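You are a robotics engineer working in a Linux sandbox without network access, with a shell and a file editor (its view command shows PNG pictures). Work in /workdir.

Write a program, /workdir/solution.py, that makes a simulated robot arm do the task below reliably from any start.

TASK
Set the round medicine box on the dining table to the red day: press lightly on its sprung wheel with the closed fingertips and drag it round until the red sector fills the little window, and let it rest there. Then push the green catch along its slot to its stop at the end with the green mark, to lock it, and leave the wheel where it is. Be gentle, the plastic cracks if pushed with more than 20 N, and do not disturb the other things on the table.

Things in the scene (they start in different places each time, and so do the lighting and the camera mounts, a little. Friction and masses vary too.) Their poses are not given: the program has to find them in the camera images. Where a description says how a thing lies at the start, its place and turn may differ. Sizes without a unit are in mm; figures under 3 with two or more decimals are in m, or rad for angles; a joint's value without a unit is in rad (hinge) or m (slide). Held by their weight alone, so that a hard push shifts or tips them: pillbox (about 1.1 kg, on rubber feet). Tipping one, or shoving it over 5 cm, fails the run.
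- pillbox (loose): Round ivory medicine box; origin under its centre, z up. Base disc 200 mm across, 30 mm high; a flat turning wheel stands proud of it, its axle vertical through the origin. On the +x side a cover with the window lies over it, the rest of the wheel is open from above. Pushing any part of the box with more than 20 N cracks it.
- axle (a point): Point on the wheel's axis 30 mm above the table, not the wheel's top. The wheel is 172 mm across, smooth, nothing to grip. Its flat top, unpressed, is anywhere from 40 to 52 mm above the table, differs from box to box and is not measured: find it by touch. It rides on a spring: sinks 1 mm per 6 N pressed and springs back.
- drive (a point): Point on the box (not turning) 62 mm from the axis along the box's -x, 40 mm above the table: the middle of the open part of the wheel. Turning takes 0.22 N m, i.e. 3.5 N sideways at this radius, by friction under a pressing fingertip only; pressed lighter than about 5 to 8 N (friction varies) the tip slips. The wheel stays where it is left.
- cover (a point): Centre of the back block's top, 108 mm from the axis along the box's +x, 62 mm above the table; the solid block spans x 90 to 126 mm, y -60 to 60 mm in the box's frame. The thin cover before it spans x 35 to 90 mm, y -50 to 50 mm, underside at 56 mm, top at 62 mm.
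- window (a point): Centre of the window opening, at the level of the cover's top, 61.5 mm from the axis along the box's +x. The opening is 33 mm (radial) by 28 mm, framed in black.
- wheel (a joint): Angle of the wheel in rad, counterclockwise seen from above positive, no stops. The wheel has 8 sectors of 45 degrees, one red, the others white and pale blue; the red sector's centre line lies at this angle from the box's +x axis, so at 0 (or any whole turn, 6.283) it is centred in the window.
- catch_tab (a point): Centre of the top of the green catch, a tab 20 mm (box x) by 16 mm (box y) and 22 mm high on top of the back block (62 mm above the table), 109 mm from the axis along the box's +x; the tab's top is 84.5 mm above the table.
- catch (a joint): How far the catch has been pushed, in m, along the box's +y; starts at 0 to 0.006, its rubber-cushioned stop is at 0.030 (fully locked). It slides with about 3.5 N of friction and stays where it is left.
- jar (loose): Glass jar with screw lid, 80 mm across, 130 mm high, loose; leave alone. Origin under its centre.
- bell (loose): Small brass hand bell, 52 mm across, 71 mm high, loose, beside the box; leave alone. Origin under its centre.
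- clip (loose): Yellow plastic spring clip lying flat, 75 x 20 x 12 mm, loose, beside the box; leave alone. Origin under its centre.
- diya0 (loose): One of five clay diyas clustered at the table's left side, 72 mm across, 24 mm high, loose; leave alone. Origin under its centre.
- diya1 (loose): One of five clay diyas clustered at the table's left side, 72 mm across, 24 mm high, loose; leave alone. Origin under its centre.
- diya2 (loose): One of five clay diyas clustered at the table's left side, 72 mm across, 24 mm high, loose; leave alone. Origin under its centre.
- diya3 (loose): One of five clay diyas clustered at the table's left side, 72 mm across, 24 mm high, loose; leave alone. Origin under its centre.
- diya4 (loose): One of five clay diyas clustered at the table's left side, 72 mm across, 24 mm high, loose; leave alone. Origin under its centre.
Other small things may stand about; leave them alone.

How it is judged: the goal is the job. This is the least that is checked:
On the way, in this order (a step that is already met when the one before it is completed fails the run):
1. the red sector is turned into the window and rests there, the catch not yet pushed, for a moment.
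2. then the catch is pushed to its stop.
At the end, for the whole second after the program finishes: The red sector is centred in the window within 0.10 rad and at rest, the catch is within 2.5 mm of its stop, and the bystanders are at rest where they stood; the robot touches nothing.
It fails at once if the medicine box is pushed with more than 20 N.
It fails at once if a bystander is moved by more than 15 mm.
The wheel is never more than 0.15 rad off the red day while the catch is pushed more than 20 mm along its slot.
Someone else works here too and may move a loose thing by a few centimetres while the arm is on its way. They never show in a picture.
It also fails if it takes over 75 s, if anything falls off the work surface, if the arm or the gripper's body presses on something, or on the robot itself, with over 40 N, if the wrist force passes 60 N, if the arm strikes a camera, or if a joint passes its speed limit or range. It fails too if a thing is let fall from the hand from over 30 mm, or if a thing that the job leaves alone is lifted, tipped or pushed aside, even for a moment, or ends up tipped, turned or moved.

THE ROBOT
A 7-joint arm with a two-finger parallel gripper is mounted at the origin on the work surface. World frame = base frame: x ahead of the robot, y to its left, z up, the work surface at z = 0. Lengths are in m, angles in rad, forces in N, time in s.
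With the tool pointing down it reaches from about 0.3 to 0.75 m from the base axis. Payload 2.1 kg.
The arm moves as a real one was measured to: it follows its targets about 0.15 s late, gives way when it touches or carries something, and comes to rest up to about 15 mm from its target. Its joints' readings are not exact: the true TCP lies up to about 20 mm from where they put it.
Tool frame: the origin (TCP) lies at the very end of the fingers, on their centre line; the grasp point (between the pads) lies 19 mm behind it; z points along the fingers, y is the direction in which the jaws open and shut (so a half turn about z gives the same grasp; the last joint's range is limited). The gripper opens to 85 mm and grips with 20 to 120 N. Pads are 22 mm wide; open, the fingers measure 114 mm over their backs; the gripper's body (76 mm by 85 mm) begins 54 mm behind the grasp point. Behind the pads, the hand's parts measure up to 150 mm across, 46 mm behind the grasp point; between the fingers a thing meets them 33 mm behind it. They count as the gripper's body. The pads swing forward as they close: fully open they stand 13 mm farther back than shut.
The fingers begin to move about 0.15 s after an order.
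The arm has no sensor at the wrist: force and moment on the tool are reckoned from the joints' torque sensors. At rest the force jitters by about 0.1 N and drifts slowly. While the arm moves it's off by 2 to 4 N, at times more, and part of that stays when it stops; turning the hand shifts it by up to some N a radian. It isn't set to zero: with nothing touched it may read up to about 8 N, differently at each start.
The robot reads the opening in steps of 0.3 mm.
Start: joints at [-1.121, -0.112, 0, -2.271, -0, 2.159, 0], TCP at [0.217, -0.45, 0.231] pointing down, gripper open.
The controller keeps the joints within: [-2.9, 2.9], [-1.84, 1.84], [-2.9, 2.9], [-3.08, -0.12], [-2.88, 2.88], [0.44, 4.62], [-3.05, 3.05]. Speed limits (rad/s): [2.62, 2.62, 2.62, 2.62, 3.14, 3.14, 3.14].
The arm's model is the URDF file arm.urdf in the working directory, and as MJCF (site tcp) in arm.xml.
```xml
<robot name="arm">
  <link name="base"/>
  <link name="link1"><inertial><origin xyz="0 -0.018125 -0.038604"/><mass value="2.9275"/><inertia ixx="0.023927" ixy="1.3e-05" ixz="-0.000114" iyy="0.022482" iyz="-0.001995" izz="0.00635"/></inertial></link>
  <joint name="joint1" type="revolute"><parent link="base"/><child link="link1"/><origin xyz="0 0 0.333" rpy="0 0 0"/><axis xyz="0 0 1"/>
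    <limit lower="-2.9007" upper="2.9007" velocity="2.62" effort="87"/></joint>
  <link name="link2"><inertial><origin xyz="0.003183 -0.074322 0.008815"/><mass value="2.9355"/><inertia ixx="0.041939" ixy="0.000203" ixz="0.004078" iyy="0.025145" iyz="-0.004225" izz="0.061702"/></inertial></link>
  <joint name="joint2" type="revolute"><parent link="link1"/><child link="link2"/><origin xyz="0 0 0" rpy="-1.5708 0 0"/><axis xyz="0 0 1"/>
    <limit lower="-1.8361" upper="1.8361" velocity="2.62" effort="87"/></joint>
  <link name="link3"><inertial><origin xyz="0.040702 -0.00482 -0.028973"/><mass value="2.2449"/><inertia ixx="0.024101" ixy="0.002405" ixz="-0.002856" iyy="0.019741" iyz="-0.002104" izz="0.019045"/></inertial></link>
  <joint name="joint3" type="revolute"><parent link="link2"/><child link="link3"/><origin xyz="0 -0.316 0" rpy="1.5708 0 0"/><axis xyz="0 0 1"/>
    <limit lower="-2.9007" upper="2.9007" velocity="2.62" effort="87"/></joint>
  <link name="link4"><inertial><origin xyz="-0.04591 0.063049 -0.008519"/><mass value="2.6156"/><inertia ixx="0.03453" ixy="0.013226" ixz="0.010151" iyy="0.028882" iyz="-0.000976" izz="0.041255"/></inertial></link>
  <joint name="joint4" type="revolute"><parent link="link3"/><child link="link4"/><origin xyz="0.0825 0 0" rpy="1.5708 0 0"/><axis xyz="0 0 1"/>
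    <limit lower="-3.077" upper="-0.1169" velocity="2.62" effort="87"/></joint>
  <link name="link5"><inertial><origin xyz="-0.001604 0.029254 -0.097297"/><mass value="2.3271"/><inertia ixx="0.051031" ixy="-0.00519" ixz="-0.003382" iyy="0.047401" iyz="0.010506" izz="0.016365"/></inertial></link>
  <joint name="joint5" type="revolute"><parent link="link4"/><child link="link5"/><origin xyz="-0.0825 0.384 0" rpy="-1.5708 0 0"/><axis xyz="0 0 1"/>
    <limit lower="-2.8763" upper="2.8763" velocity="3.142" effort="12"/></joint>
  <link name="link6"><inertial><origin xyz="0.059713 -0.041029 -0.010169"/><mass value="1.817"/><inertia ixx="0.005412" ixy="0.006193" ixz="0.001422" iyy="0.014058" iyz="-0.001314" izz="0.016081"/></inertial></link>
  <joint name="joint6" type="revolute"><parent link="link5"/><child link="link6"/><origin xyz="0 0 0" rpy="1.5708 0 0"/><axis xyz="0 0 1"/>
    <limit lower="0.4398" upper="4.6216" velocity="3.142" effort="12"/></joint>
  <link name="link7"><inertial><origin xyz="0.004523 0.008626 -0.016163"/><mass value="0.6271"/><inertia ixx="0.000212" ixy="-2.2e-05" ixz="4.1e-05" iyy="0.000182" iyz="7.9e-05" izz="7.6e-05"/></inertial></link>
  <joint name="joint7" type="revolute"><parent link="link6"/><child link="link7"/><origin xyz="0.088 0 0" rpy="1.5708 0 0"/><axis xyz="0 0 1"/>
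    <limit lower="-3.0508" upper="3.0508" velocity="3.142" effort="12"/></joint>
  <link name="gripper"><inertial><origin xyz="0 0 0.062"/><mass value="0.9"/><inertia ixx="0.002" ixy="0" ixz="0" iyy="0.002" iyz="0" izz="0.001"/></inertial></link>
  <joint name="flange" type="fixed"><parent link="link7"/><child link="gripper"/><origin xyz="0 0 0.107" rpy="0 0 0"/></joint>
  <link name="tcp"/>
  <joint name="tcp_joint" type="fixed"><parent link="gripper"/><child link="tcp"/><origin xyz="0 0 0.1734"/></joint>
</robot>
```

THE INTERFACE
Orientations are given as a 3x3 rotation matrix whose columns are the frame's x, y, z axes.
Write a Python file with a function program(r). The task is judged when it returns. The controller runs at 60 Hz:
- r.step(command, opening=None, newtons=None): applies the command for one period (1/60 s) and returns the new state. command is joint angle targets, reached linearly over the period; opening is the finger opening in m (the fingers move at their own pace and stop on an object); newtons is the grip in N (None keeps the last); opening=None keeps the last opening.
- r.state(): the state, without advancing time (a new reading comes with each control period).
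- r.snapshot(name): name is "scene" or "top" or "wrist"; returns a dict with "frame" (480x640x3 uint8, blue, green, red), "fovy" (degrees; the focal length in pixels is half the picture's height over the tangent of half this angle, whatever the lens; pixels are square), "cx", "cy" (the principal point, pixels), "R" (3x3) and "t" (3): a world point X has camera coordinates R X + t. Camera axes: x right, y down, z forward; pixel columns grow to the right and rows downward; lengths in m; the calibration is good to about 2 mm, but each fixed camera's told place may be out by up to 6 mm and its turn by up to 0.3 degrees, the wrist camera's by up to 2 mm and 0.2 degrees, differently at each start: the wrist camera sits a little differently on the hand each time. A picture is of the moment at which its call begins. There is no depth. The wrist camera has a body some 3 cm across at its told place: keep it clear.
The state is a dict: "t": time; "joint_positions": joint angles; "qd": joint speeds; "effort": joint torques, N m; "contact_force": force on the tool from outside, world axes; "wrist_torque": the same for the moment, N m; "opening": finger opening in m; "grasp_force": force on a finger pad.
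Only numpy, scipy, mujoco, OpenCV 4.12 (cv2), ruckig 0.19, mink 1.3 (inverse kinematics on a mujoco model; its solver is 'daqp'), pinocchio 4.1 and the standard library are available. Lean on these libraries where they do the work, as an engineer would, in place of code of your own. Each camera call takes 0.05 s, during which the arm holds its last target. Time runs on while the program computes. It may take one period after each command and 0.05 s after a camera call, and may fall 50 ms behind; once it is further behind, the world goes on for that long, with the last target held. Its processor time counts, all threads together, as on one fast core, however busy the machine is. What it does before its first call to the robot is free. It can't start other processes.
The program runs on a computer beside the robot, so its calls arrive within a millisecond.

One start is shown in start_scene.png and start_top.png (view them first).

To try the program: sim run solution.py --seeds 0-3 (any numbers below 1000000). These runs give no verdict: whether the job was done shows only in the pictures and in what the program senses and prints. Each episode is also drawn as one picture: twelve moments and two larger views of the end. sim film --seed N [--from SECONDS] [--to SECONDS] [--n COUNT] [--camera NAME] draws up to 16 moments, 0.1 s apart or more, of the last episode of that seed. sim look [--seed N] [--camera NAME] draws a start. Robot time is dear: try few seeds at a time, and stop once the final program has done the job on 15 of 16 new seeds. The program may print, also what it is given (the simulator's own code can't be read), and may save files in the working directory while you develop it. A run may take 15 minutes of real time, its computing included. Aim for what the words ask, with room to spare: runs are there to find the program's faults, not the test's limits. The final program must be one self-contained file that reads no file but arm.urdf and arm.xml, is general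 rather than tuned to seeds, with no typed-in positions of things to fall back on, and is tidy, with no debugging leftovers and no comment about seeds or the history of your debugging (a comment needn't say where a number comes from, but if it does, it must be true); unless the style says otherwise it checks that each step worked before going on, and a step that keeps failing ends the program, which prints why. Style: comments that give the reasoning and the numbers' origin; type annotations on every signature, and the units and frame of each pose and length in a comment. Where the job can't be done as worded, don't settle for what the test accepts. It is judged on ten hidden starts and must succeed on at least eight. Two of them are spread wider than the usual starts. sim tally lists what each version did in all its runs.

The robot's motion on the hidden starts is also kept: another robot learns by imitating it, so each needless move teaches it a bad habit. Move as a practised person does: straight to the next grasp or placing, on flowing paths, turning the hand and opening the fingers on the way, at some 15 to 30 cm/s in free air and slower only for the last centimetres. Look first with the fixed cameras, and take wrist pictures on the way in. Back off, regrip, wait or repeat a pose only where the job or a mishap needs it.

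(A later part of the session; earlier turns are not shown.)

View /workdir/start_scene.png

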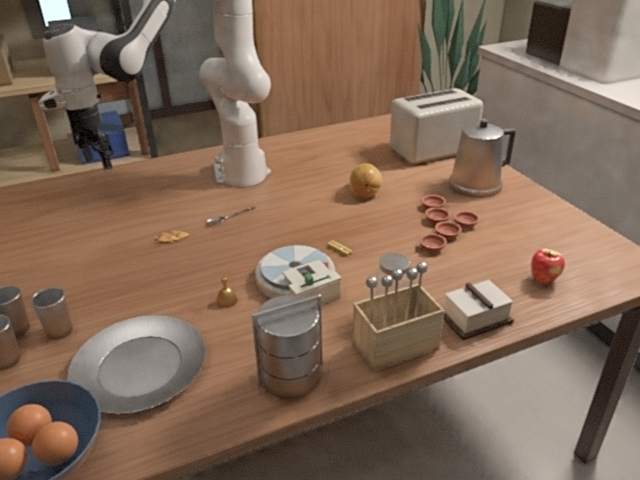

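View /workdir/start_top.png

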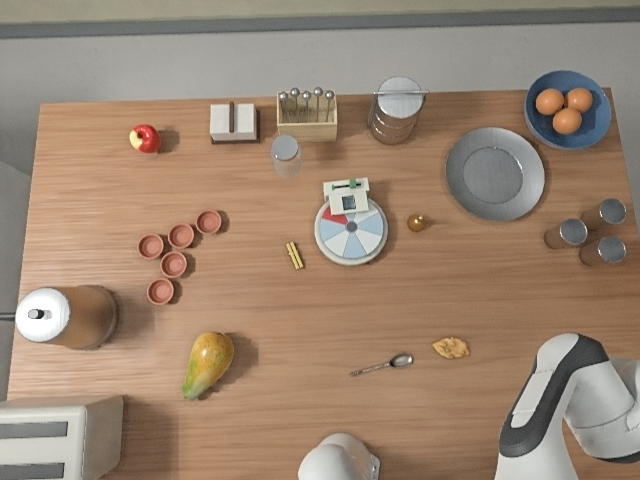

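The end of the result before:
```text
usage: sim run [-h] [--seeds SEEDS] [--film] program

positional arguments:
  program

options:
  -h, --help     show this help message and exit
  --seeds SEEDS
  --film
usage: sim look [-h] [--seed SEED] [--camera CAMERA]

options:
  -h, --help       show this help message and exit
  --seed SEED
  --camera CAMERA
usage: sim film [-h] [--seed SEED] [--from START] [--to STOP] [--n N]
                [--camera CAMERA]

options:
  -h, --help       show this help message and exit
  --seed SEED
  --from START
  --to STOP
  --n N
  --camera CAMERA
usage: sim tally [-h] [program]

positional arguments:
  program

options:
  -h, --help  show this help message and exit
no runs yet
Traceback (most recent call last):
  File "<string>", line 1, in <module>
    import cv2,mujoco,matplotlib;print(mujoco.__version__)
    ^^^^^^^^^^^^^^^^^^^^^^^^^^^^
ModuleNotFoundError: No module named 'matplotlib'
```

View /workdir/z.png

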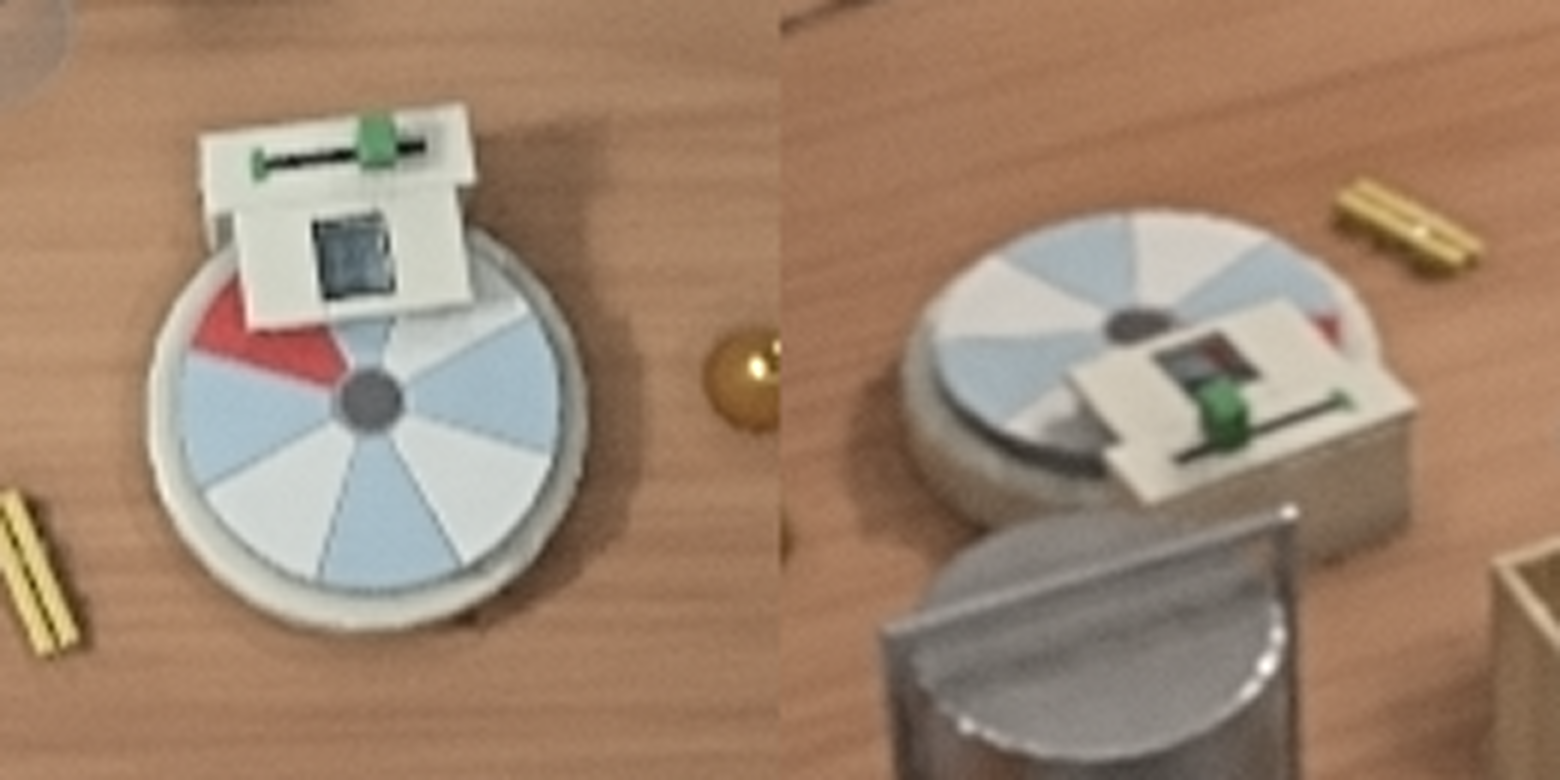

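```bash
cd /workdir; for s in 0 1 2 3 4 5 6 7 8 9 10 11; do sim look --seed $s --camera top; done; sim look --seed 0 --camera wrist; ls pics
```

```text
picture: /workdir/pics/look_1.png
picture: /workdir/pics/look_2.png
picture: /workdir/pics/look_3.png
picture: /workdir/pics/look_4.png
picture: /workdir/pics/look_5.png
picture: /workdir/pics/look_6.png
picture: /workdir/pics/look_7.png
picture: /workdir/pics/look_8.png
picture: /workdir/pics/look_9.png
picture: /workdir/pics/look_10.png
picture: /workdir/pics/look_11.png
picture: /workdir/pics/look_12.png
picture: /workdir/pics/look_13.png
look_1.png
look_10.png
look_11.png
look_12.png
look_13.png
look_2.png
look_3.png
look_4.png
look_5.png
look_6.png
look_7.png
look_8.png
look_9.png
```

```bash
cd /workdir; python -c "
import cv2
im=[cv2.imread(f'pics/look_{i}.png') for i in range(1,13)]
print(im[0].shape)
cv2.imwrite('z.png',cv2.vconcat([cv2.hconcat([x[40:360,100:560] for x in im[i:i+4]]) for i in (0,4,8)]))"
```

View /workdir/z.png

View /workdir/pics/look_13.png

```text
(480, 640, 3)
```

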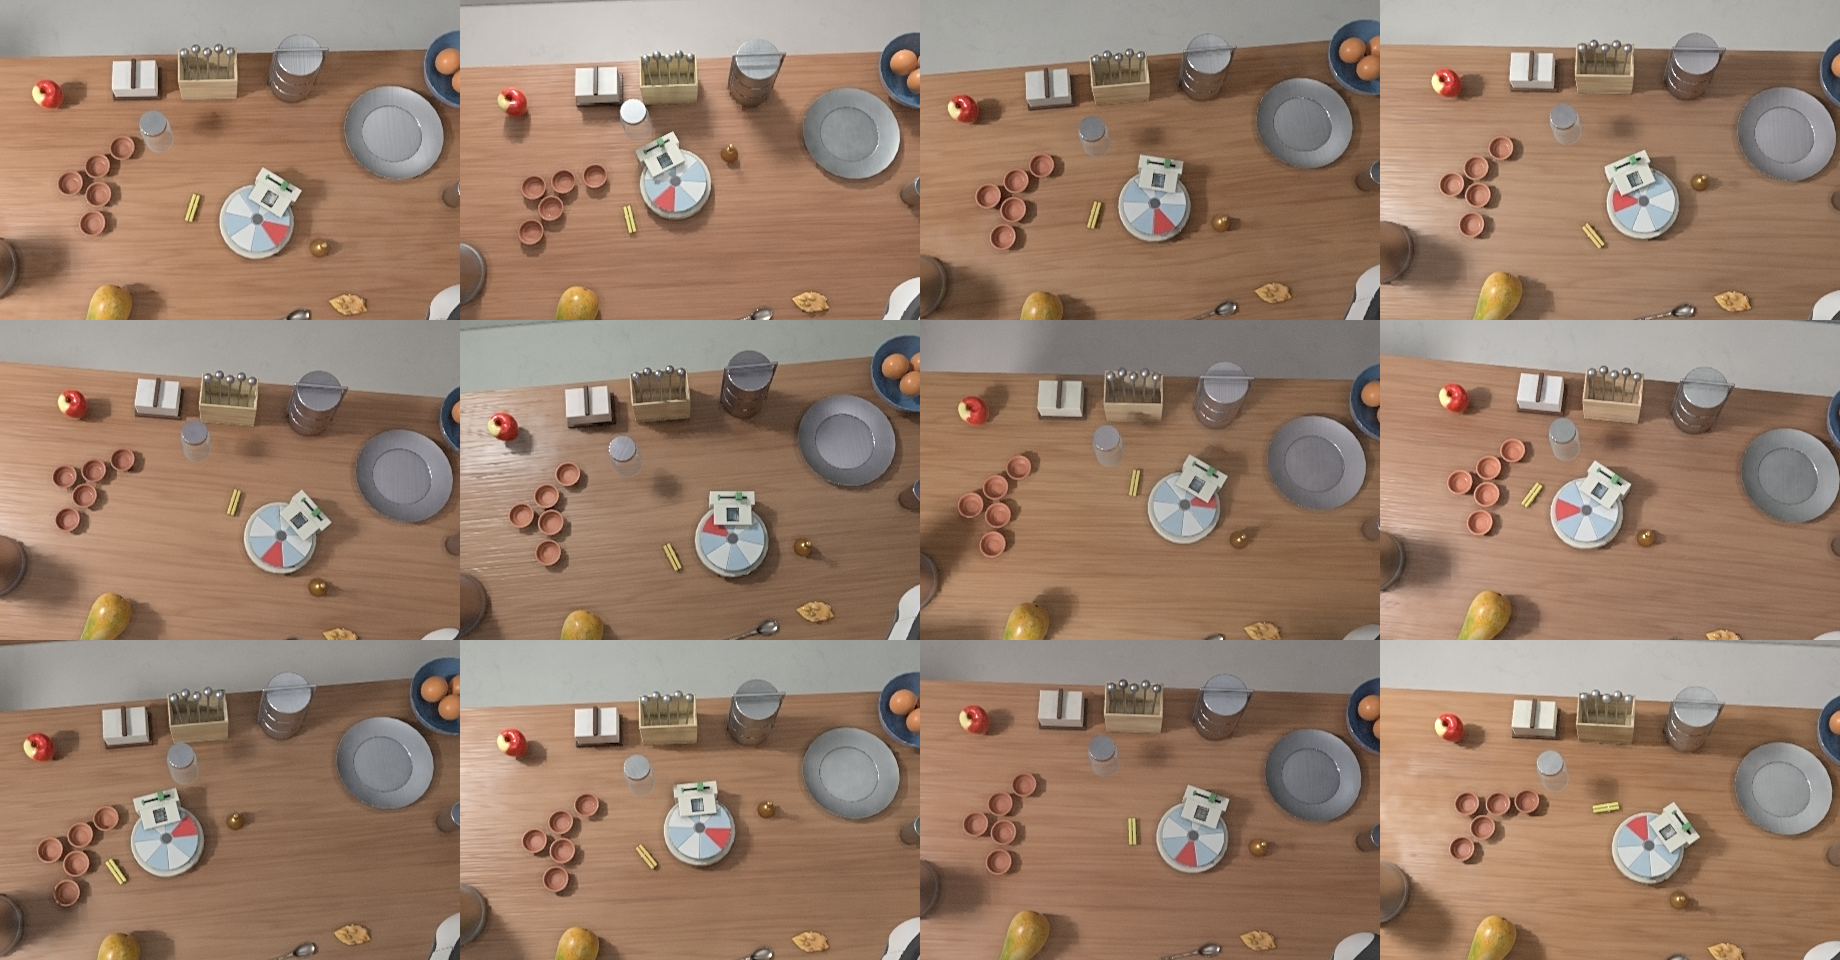

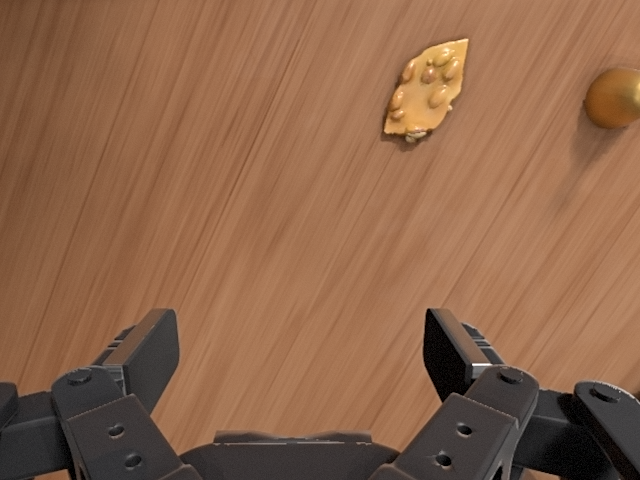

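```bash
cd /workdir; mkdir -p d; cat > probe0.py <<'E'
import pickle,numpy as np,time,mujoco
def program(r):
    s=r.state(); o={n:r.snapshot(n) for n in ("top","scene","wrist")}; o['s']=s
    m=mujoco.MjModel.from_xml_path('arm.xml');d=mujoco.MjData(m);d.qpos[:]=s['joint_positions'];mujoco.mj_kinematics(m,d)
    R=d.site_xmat[0].reshape(3,3);p=d.site_xpos[0]
    np.set_printoptions(precision=4,suppress=True)
    print(s,R,p)
    for n in ("top","scene","wrist"):
        c=o[n];print(n,c['fovy'],c['cx'],c['cy'],c['R'],-c['R'].T@c['t'],list(c))
    print('cam in tool',R.T@c['R'].T,R.T@(-c['R'].T@c['t']-p))
    pickle.dump(o,open(f'd/start_{time.time():.2f}.pk','wb'))
E
sim run probe0.py --seeds 0-1; ls d
```

```text
seed 0: ran (1.45 s)
  peaks (forces smoothed over 0.04 s; joint_speed as a share of its limit): {'wrist_N': 0.04, 'joint_speed': 0.0}
  printed:
    {'t': 0.0, 'joint_positions': array([-1.121 , -0.1082,  0.    , -2.2702, -0.    ,  2.1593,  0.    ]), 'qd': array([-0.002 , -0.0011, -0.0021, -0.0001,  0.0009,  0.0034,  0.0008]), 'effort': array([ -1.5651, -29.727 ,  -1.6586,  25.6016,   0.3475,   3.2026,
             0.0451]), 'contact_force': array([ 2.0622,  2.494 , -4.0837]), 'wrist_torque': array([ 0.3625, -0.1563,  0.0862]), 'grasp_force': 0.0, 'opening': 0.08544900000000001} [[ 0.4348 -0.9005 -0.0011]
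     [-0.9005 -0.4348  0.0024]
     [-0.0026 -0.     -1.    ]] [ 0.2174 -0.4502  0.2299]
    top 57.30757425509454 324.42768921809795 234.98951715514215 [[-0.0243 -0.9997 -0.0023]
     [-0.9745  0.0242 -0.2232]
     [ 0.2232 -0.0032 -0.9748]] [0.3019 0.0254 1.1919] ['frame', 'fovy', 'cx', 'cy', 'R', 't']
    scene 45.28735680839304 320.97141919387235 233.33863722619725 [[ 0.3938  0.9192  0.0045]
     [ 0.5209 -0.2191 -0.825 ]
     [-0.7574  0.3272 -0.565 ]] [ 1.6699 -0.4472  0.9153] ['frame', 'fovy', 'cx', 'cy', 'R', 't']
    wrist 60.76324031936806 312.87050990488905 240.80316343649088 [[ 0.9011  0.4337 -0.002 ]
     [ 0.4187 -0.8688  0.2644]
     [ 0.1129 -0.239  -0.9644]] [ 0.1927 -0.3874  0.3721] ['frame', 'fovy', 'cx', 'cy', 'R', 't']
    cam in tool [[ 0.0012  0.9637  0.2669]
     [-1.      0.0006  0.0023]
     [ 0.002  -0.2669  0.9637]] [-0.0677 -0.0051 -0.142 ]
seed 1: ran (1.45 s)
  peaks (forces smoothed over 0.04 s; joint_speed as a share of its limit): {'wrist_N': 0.04, 'joint_speed': 0.0}
  printed:
    {'t': 0.0, 'joint_positions': array([-1.121 , -0.1082,  0.    , -2.2702,  0.    ,  2.1593, -0.    ]), 'qd': array([-0.0017, -0.0004,  0.0018,  0.0017,  0.0011,  0.0018,  0.0014]), 'effort': array([  0.808 , -28.2676,   0.7021,  22.8689,   0.7159,   2.2043,
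            -0.0955]), 'contact_force': array([-0.0346, -3.4253, -1.0813]), 'wrist_torque': array([-0.0063,  0.0081, -0.0478]), 'grasp_force': 0.0, 'opening': 0.08544900000000001} [[ 0.4348 -0.9005 -0.0011]
     [-0.9005 -0.4348  0.0024]
     [-0.0026 -0.     -1.    ]] [ 0.2174 -0.4502  0.2299]
    top 57.30757425509454 324.42768921809795 234.98951715514215 [[-0.0387 -0.9992 -0.0099]
     [-0.9722  0.0399 -0.2305]
     [ 0.2308  0.0007 -0.973 ]] [0.2844 0.036  1.2129] ['frame', 'fovy', 'cx', 'cy', 'R', 't']
    scene 45.28735680839304 320.97141919387235 233.33863722619725 [[ 0.4103  0.9119  0.0086]
     [ 0.502  -0.218  -0.8369]
     [-0.7613  0.3477 -0.5473]] [ 1.6727 -0.4686  0.8769] ['frame', 'fovy', 'cx', 'cy', 'R', 't']
    wrist 60.76324031936806 312.87050990488905 240.80316343649088 [[ 0.9011  0.4337 -0.002 ]
     [ 0.4187 -0.8688  0.2644]
     [ 0.1129 -0.239  -0.9644]] [ 0.1927 -0.3874  0.3721] ['frame', 'fovy', 'cx', 'cy', 'R', 't']
    cam in tool [[ 0.0012  0.9637  0.2669]
     [-1.      0.0006  0.0023]
     [ 0.002  -0.2669  0.9637]] [-0.0677 -0.0051 -0.142 ]
2 run
start_1799225389.37.pk
start_1799225389.70.pk
```

```bash
cd /workdir; cat > probe1.py <<'E'
import pickle,numpy as np,time,mujoco,cv2
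from scipy.spatial.transform import Rotation as Ro
m=mujoco.MjModel.from_xml_path('arm.xml');d=mujoco.MjData(m)
def fk(q):
    d.qpos[:]=q;mujoco.mj_kinematics(m,d);mujoco.mj_comPos(m,d)
    J=np.zeros((6,7));mujoco.mj_jacSite(m,d,J[:3],J[3:],0)
    return d.site_xpos[0].copy(),d.site_xmat[0].reshape(3,3).copy(),J
def ik(q,p,yaw):
    c,s=np.cos(yaw),np.sin(yaw);Rt=np.array([[c,s,0],[s,-c,0],[0,0,-1.]])
    q=q.copy()
    for _ in range(4):
        x,R,J=fk(q);e=np.r_[p-x,Ro.from_matrix(Rt@R.T).as_rotvec()]
        i=[0,1,3,4,5,6];q[i]+=np.linalg.solve(J[:,i],e)
    return q
def program(r):
    s=r.state();log=[];pics=[(s,n,r.snapshot(n)) for n in('top','scene')]
    c=pics[0][2];f=240/np.tan(np.radians(c['fovy'])/2)
    ray=c['R'].T@np.array([(357-c['cx'])/f,(258-c['cy'])/f,1]);o=-c['R'].T@c['t'];hub=o+ray*(0.046-o[2])/ray[2]
    print(hub)
    st={'q':s['joint_positions'].copy(),'s':s};p,R,_=fk(st['q']);st['x']=np.r_[p,np.arctan2(R[1,0],R[0,0])]
    def go(fn,T,snaps=()):
        n=int(T*60)
        for k in range(1,n+1):
            u=k/n;x=fn(u**3*(10-15*u+6*u*u));st['q']=ik(st['q'],x[:3],x[3]);st['x']=x
            st['s']=r.step(st['q'],0.0,40);log.append((st['q'],x,st['s']))
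            if k in snaps:pics.append((st['s'],'wrist',r.snapshot('wrist')))
    def line(b,T,snaps=()):
        a=st['x'].copy();go(lambda u:a+(np.array(b)-a)*u,T,snaps)
    def wait(T):
        line(st['x'],T);pics.append((st['s'],'wrist',r.snapshot('wrist')))
    yb=-0.55
    def arc(a,z,rot=1):return np.r_[hub[:2]-0.062*np.array([np.cos(yb+a),np.sin(yb+a)]),z,yb+a*rot]
    line(arc(0,0.2),2.5,(80,100,120));wait(.6)
    line(arc(-1.2,0.11),1.5,(45,));wait(.6)
    go(lambda u:arc(-1.2+2.4*u,0.11),3.5,(105,));wait(.6)
    pics.append((st['s'],'scene',r.snapshot('scene')));pics.append((st['s'],'top',r.snapshot('top')))
    line(np.r_[hub[:2]+0.109*np.array([np.cos(yb),np.sin(yb)])-0.045*np.array([-np.sin(yb),np.cos(yb)]),0.125,yb],1.5,(45,));wait(.6)
    pickle.dump((log,pics),open('d/p1.pk','wb'))
E
sim run probe1.py --seeds 0
cat > plot.py <<'E'
import numpy as np,cv2
def plot(t,rows,fn='z.png',W=1500,H=220):
    out=[]
    cols=[(0,0,220),(0,160,0),(220,0,0),(0,160,200),(200,0,200),(160,160,0),(0,0,0)]
    t=np.array(t)
    for name,y in rows:
        y=np.array(y,float).reshape(len(t),-1);im=np.full((H,W,3),255,np.uint8);lo,hi=np.nanmin(y),np.nanmax(y);hi+=1e-9
        X=lambda t_:60+(t_-t[0])/(t[-1]-t[0])*(W-70);Y=lambda v:H-15-(v-lo)/(hi-lo)*(H-30)
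        st=10**np.floor(np.log10((hi-lo)/2));st*=(2 if (hi-lo)/st>10 else 1)
        for v in np.arange(np.ceil(lo/st)*st,hi,st):
            cv2.line(im,(60,int(Y(v))),(W,int(Y(v))),(225,)*3);cv2.putText(im,f'{v:.3g}' if abs(v)>1e-9 else '0',(2,int(Y(v))+4),0,.4,(0,0,0))
        for v in np.arange(np.ceil(t[0]),t[-1]):
            cv2.line(im,(int(X(v)),0),(int(X(v)),H),(225,)*3);cv2.putText(im,f'{v:.0f}',(int(X(v)),H-2),0,.4,(0,0,0))
        for j in range(y.shape[1]):
            ok=np.isfinite(y[:,j]);cv2.polylines(im,[np.c_[X(t[ok]),Y(y[ok,j])].astype(np.int32)],False,cols[j],1,16)
        cv2.putText(im,name,(70,14),0,.5,(0,0,0));out.append(im)
    cv2.imwrite(fn,cv2.vconcat(out))
E
python - <<'E'
import pickle,cv2,numpy as np
from plot import plot
from probe1 import fk
log,pics=pickle.load(open('d/p1.pk','rb'))
im=[p[2]['frame'] for p in pics[2:]];print(len(im))
cv2.imwrite('z2.png',cv2.resize(cv2.vconcat([cv2.hconcat(im[i:i+4]) for i in (0,4,8)]),None,fx=.75,fy=.75,interpolation=cv2.INTER_AREA))
t=[l[2]['t'] for l in log];q=np.array([l[2]['joint_positions'] for l in log]);qc=np.array([l[0] for l in log]);x=np.array([l[1] for l in log]);p=np.array([fk(a)[0] for a in q])
plot(t,[('x',x),('err mm',(p-x[:,:3])*1e3),('q err',q-qc),('F',[l[2]['contact_force'] for l in log]),('M',[l[2]['wrist_torque'] for l in log]),('qd',[l[2]['qd'] for l in log])])
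E
```

View /workdir/z.png

View /workdir/z2.png

```text
seed 0: ran (13.4 s)
  peaks (forces smoothed over 0.04 s; joint_speed as a share of its limit): {'wrist_N': 2.38, 'joint_speed': 0.47}
  printed:
    [ 0.49976561 -0.06293027  0.046     ]
seed 0 drawn, picture: /workdir/pics/film_3_0.png
1 run
12
```

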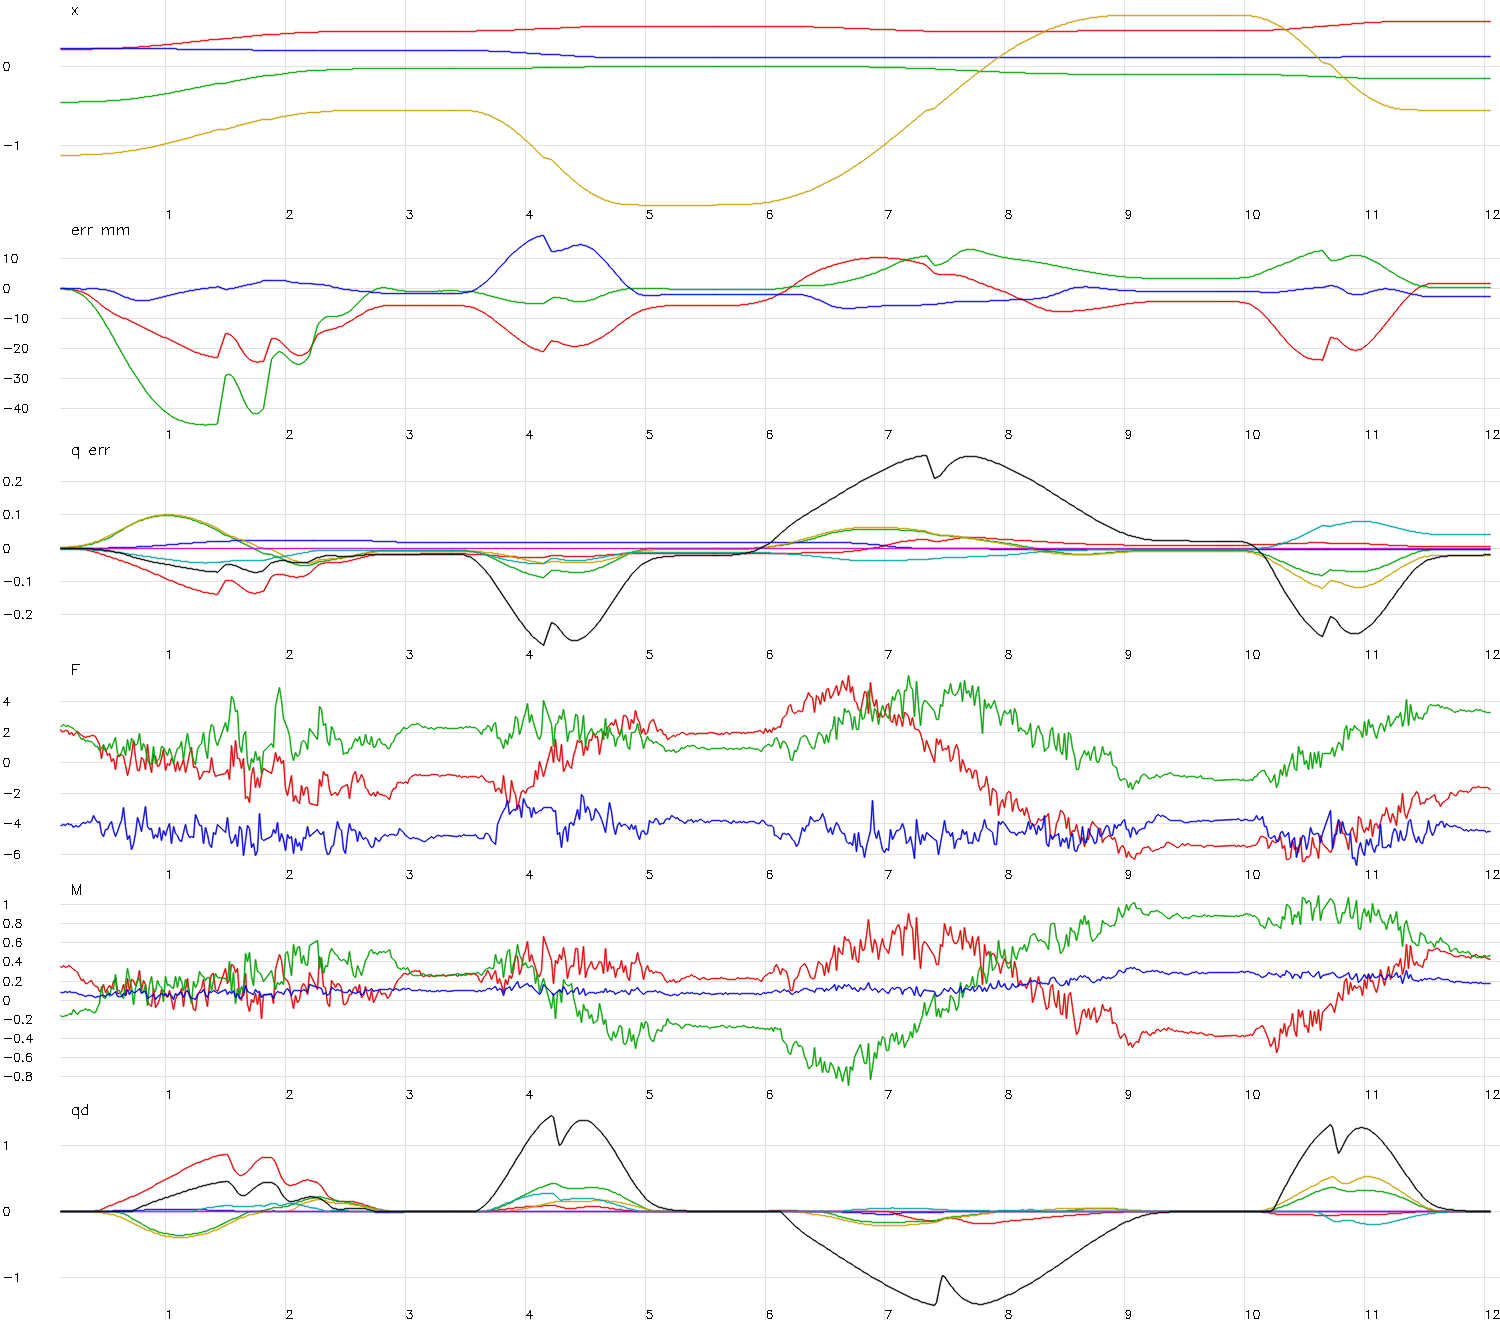

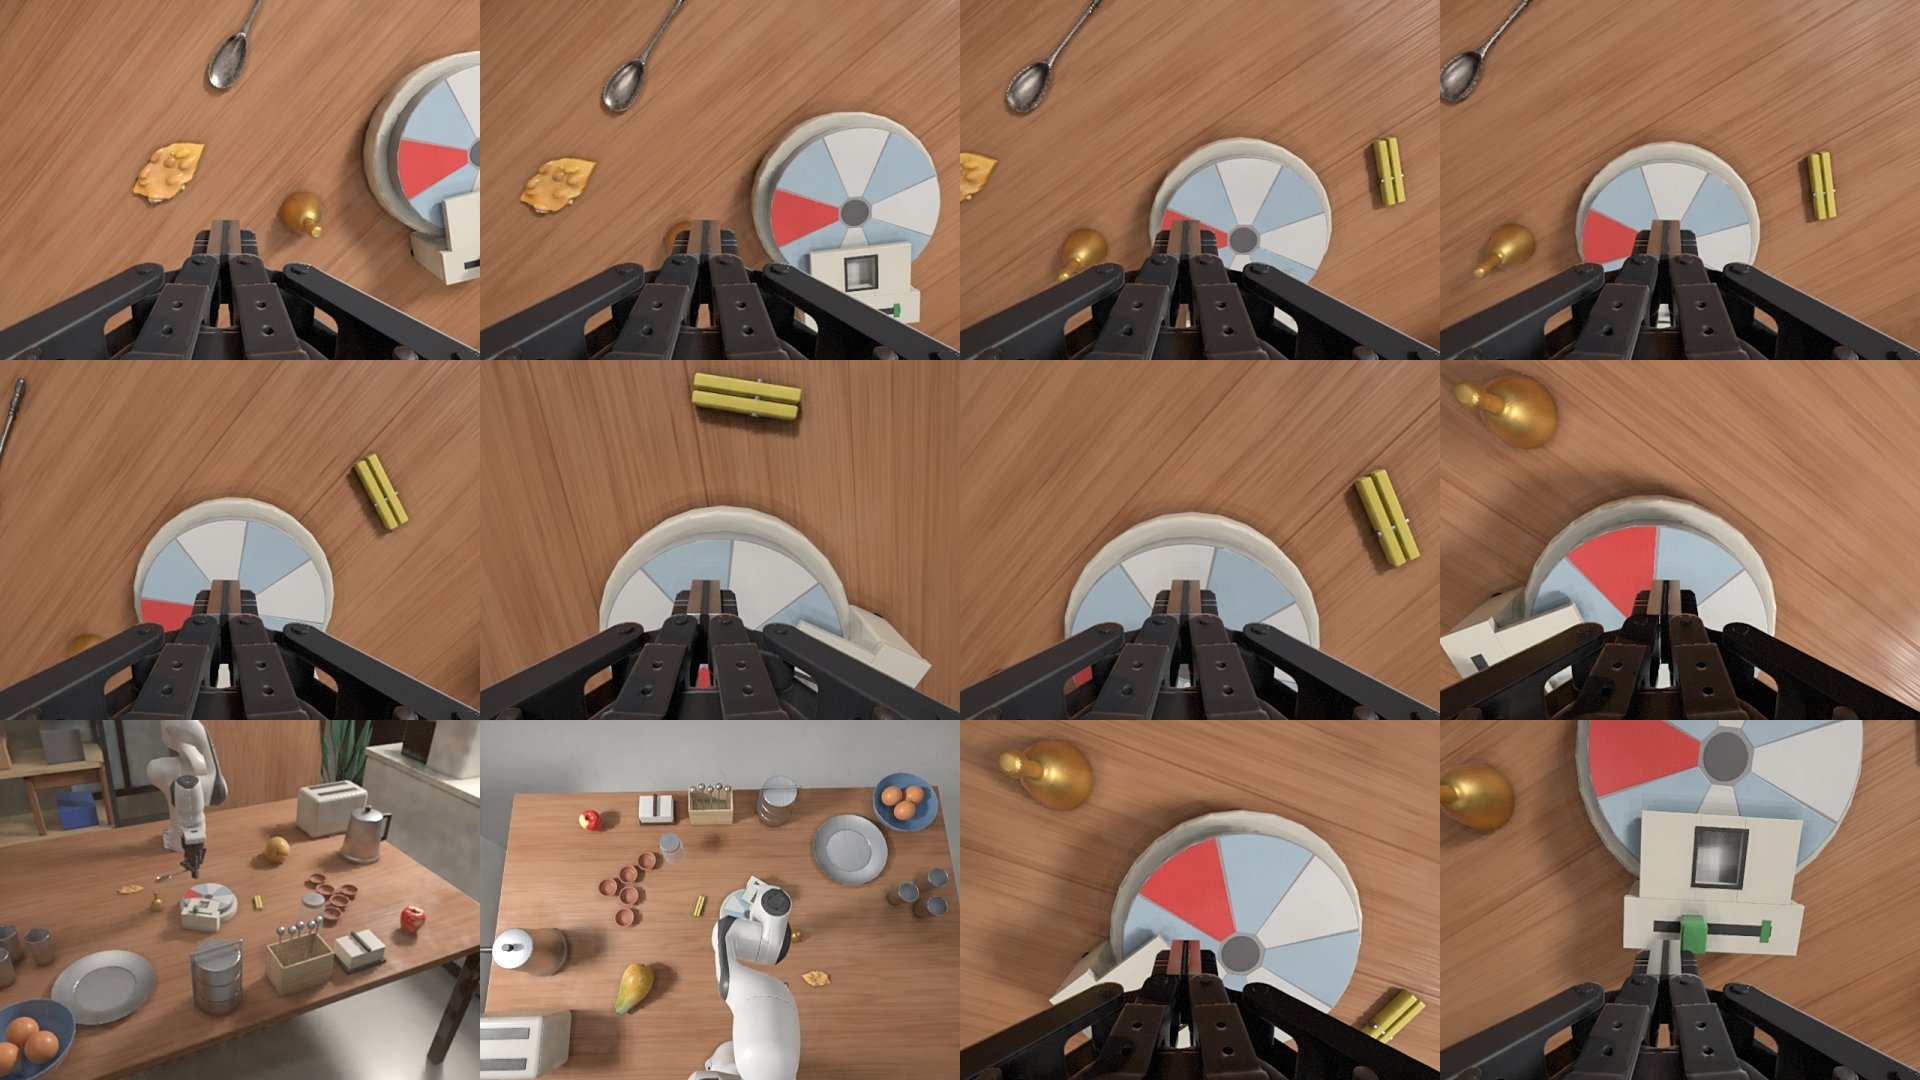

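```bash
cd /workdir; python - <<'E'
import pickle,cv2,numpy as np
from plot import plot
from probe1 import fk
np.set_printoptions(precision=3,suppress=True,linewidth=150)
log,pics=pickle.load(open('d/p1.pk','rb'))
t=np.array([l[2]['t'] for l in log]);q=np.array([l[2]['joint_positions'] for l in log]);qc=np.array([l[0] for l in log]);qd=np.array([l[2]['qd'] for l in log])
Kq=np.diag([40,30,50,25,35,25,10.]);Kx=np.diag([750,750,750,15,15,15.]);Dq=np.diag([4,6,5,5,3,2,1.]);Dx=np.diag([37,37,37,2,2,2.])
tau=[];
for a,b,v in zip(q,qc,qd):
    p,R,J=fk(a);J=J.copy();r=-0.1734*R[:,2];J[:3]+=np.cross(J[3:].T,r).T
    tau.append((Kq+J.T@Kx@J)@(b-a)-(Dq+J.T@Dx@J)@v)
tau=np.array(tau)
plot(t,[(f'j{j+1}',np.c_[tau[:,j],qd[:,j]/abs(qd[:,j]).max(),(qc-q)[:,j]*20]) for j in range(7)],H=180)
for s,n,c in pics[2:]:
    if n=='wrist':
        p,R,_=fk(s['joint_positions']);print(s['t'],R.T@(-c['R'].T@c['t']-p)*1e3,(R.T@c['R'].T)[:,2],s['opening'])
cv2.imwrite('z2.png',cv2.resize(cv2.hconcat([pics[-1][2]['frame'],pics[3][2]['frame']]),None,fx=1.5,fy=1.5,interpolation=cv2.INTER_CUBIC))
E
```

View /workdir/z.png

View /workdir/z2.png

```text
1.4333 [ -67.696   -5.063 -142.032] [0.267 0.002 0.964] 0.0
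1.8167 [ -67.697   -5.062 -142.03 ] [0.267 0.002 0.964] 0.0
2.2 [ -67.696   -5.06  -142.029] [0.267 0.002 0.964] 0.0
3.35 [ -67.695   -5.061 -142.031] [0.267 0.002 0.964] 0.0
4.15 [ -67.692   -5.062 -142.03 ] [0.267 0.002 0.964] 0.0
5.55 [ -67.694   -5.066 -142.03 ] [0.267 0.002 0.964] 0.0
7.35 [ -67.694   -5.061 -142.028] [0.267 0.002 0.964] 0.0
9.75 [ -67.7     -5.063 -142.029] [0.267 0.002 0.964] 0.0
10.65 [ -67.699   -5.063 -142.031] [0.267 0.002 0.964] 0.0
12.05 [ -67.696   -5.062 -142.031] [0.267 0.002 0.964] 0.0
```

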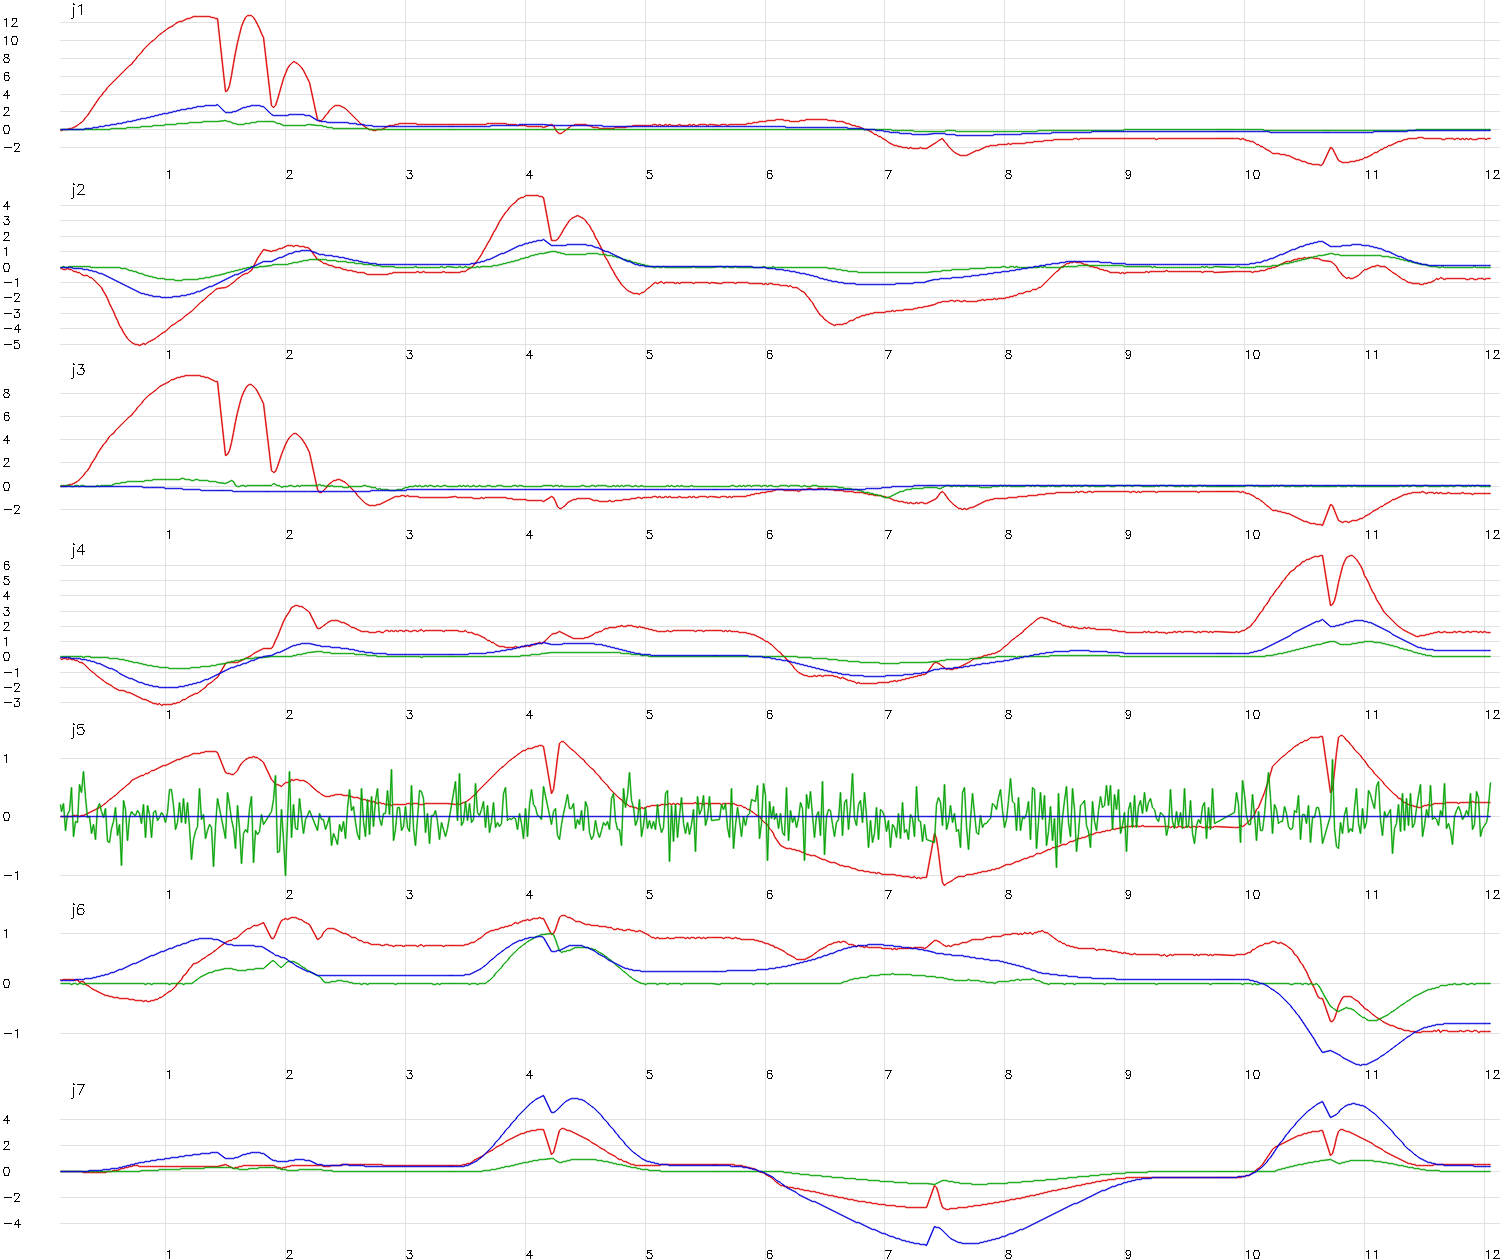

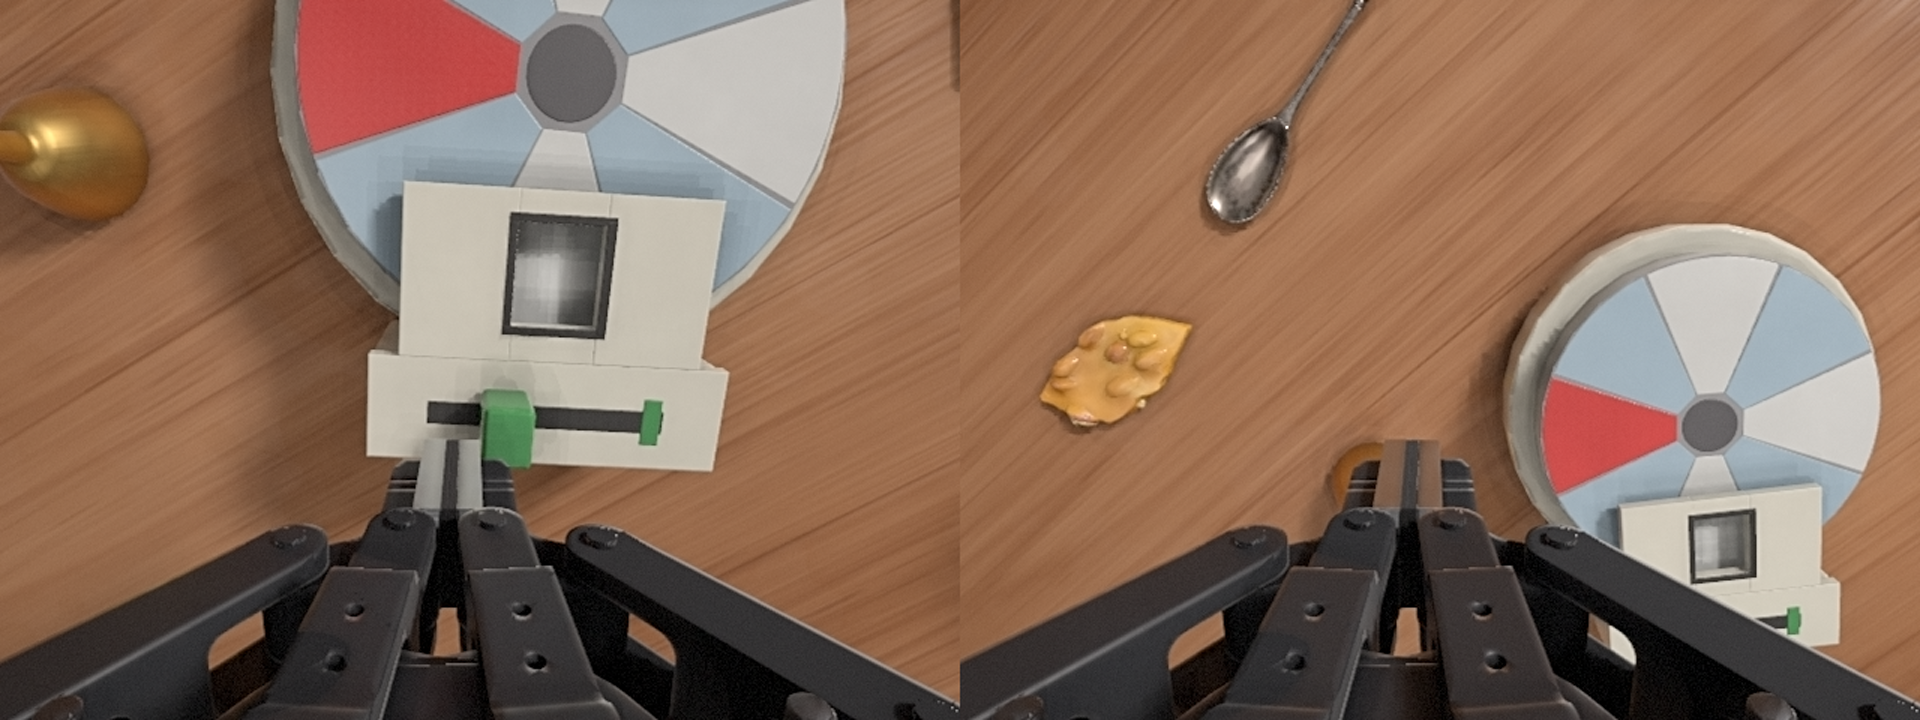

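```bash
cd /workdir; cat > ident.py <<'E'
import pickle,numpy as np,mujoco
from scipy.optimize import least_squares
from multiprocessing import Pool
np.set_printoptions(precision=3,suppress=True,linewidth=150)
log,pics=pickle.load(open('d/p1.pk','rb'))
t=np.array([l[2]['t'] for l in log]);q=np.array([l[2]['joint_positions'] for l in log]);qc=np.array([l[0] for l in log])
tt=[];qq=[]
for i in range(len(t)):
    if i and t[i]-t[i-1]>.02: tt.append(t[i]-1/60);qq.append(qc[i-1])
    tt.append(t[i]);qq.append(qc[i])
tt=np.array(tt);qq=np.array(qq)
m=mujoco.MjModel.from_xml_path('arm.xml');m.opt.timestep=1/480;m.opt.gravity[:]=0;m.opt.integrator=3
m.dof_solimp[:]=[.999,.9999,.001,.5,2];m.dof_solref[:]=[.005,1]
Kq0=np.array([40,30,50,25,35,25,10.]);Dq0=np.array([4,6,5,5,3,2,1.])
def sim(p):
    d=mujoco.MjData(m);d.qpos[:]=q[0];dl=p[0];Kq=Kq0*p[1];Kx=np.r_[[750*p[2]]*3,[15*p[3]]*3];Dx=np.r_[[37*p[4]]*3,[2*p[5]]*3]
    m.dof_damping[:]=Dq0*p[6:13];m.dof_frictionloss[:]=p[13:20];b=p[20:27]
    T=np.arange(t[0],t[-1]+.01,1/480);C=np.array([np.interp(T-dl,tt,qq[:,j]) for j in range(7)]).T;J=np.zeros((6,7));o=[]
    for c in C:
        o.append(d.qpos.copy());mujoco.mj_step1(m,d)
        mujoco.mj_jac(m,d,J[:3],J[3:],d.xpos[-1]+p[27]*d.xmat[-1][2::3],m.nbody-1)
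        e=c-d.qpos;d.qfrc_applied[:]=Kq*e+J.T@(Kx*(J@e)-Dx*(J@d.qvel))+b;mujoco.mj_step2(m,d)
    o=np.array(o);return np.array([np.interp(t,T,o[:,j]) for j in range(7)]).T
p0=np.r_[.04,1,1,1,1,1,[1]*7,[1,1,1,1.5,1,.8,.4],[0]*7,0]
sg=np.r_[.05,[.5]*12,[1]*7,[.3]*7,.1]
def res(p):return np.r_[(sim(p)-q).ravel()*100,(p-p0)/sg*.5]
if __name__=='__main__':
  with Pool(4) as P:
    def jac(p):
        r=P.map(res,[p]+[p+np.eye(len(p))[i]*sg[i]*.02 for i in range(len(p))]);return np.array([(x-r[0])/(sg[i]*.02) for i,x in enumerate(r[1:])]).T
    lo=np.r_[[0]*20,[-3]*7,-.2]
    s=least_squares(res,p0,jac,x_scale=sg,max_nfev=25,bounds=(lo,np.inf))
  p=s.x;print(p[:6],p[6:13],p[13:20],p[20:],sep='\n');print((sim(p)-q).std(0)*1e3,(sim(p0)-q).std(0)*1e3);np.save('d/arm.npy',p)
E
OMP_NUM_THREADS=1 OPENBLAS_NUM_THREADS=1 python ident.py
python - <<'E'
import pickle,cv2,numpy as np
log,pics=pickle.load(open('/workdir/d/p1.pk','rb'))
f=pics[-1][2]['frame'];g=pics[3][2]['frame']
for n,(u,v) in dict(red=(260,60),blue=(300,100),white=(500,50),ivory=(300,180),hub=(380,45),green=(338,290),table=(560,200),slot=(390,280),bell=(60,110)).items():print(n,f[v-2:v+3,u-2:u+3].mean((0,1)))
cv2.imwrite('/workdir/z.png',cv2.resize(f[:330,170:580],None,fx=3,fy=3,interpolation=cv2.INTER_CUBIC))
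E
```

View /workdir/z.png

```text
[0.075 1.027 0.926 0.771 0.806 0.778]
[1.167 1.07  1.073 1.009 1.    0.878 0.905]
[0.871 1.093 0.81  0.904 1.    0.91  0.436]
[ 0.152  1.115  0.163 -0.577 -0.008  0.066 -0.036  0.001]
[0.403 0.868 0.174 0.781 0.013 1.347 0.321] [ 8.715  5.225  3.037  5.008  0.012  4.556 21.279]
red [ 74.68  76.68 191.36]
blue [175.92 167.36 152.64]
white [190.6  195.56 198.88]
ivory [180.76 195.72 202.56]
hub [ 97.24  97.08 100.84]
green [ 80.96 129.72  75.12]
table [ 88.16 118.52 163.44]
slot [62.04 64.   66.16]
bell [ 42.8   85.72 119.4 ]
```

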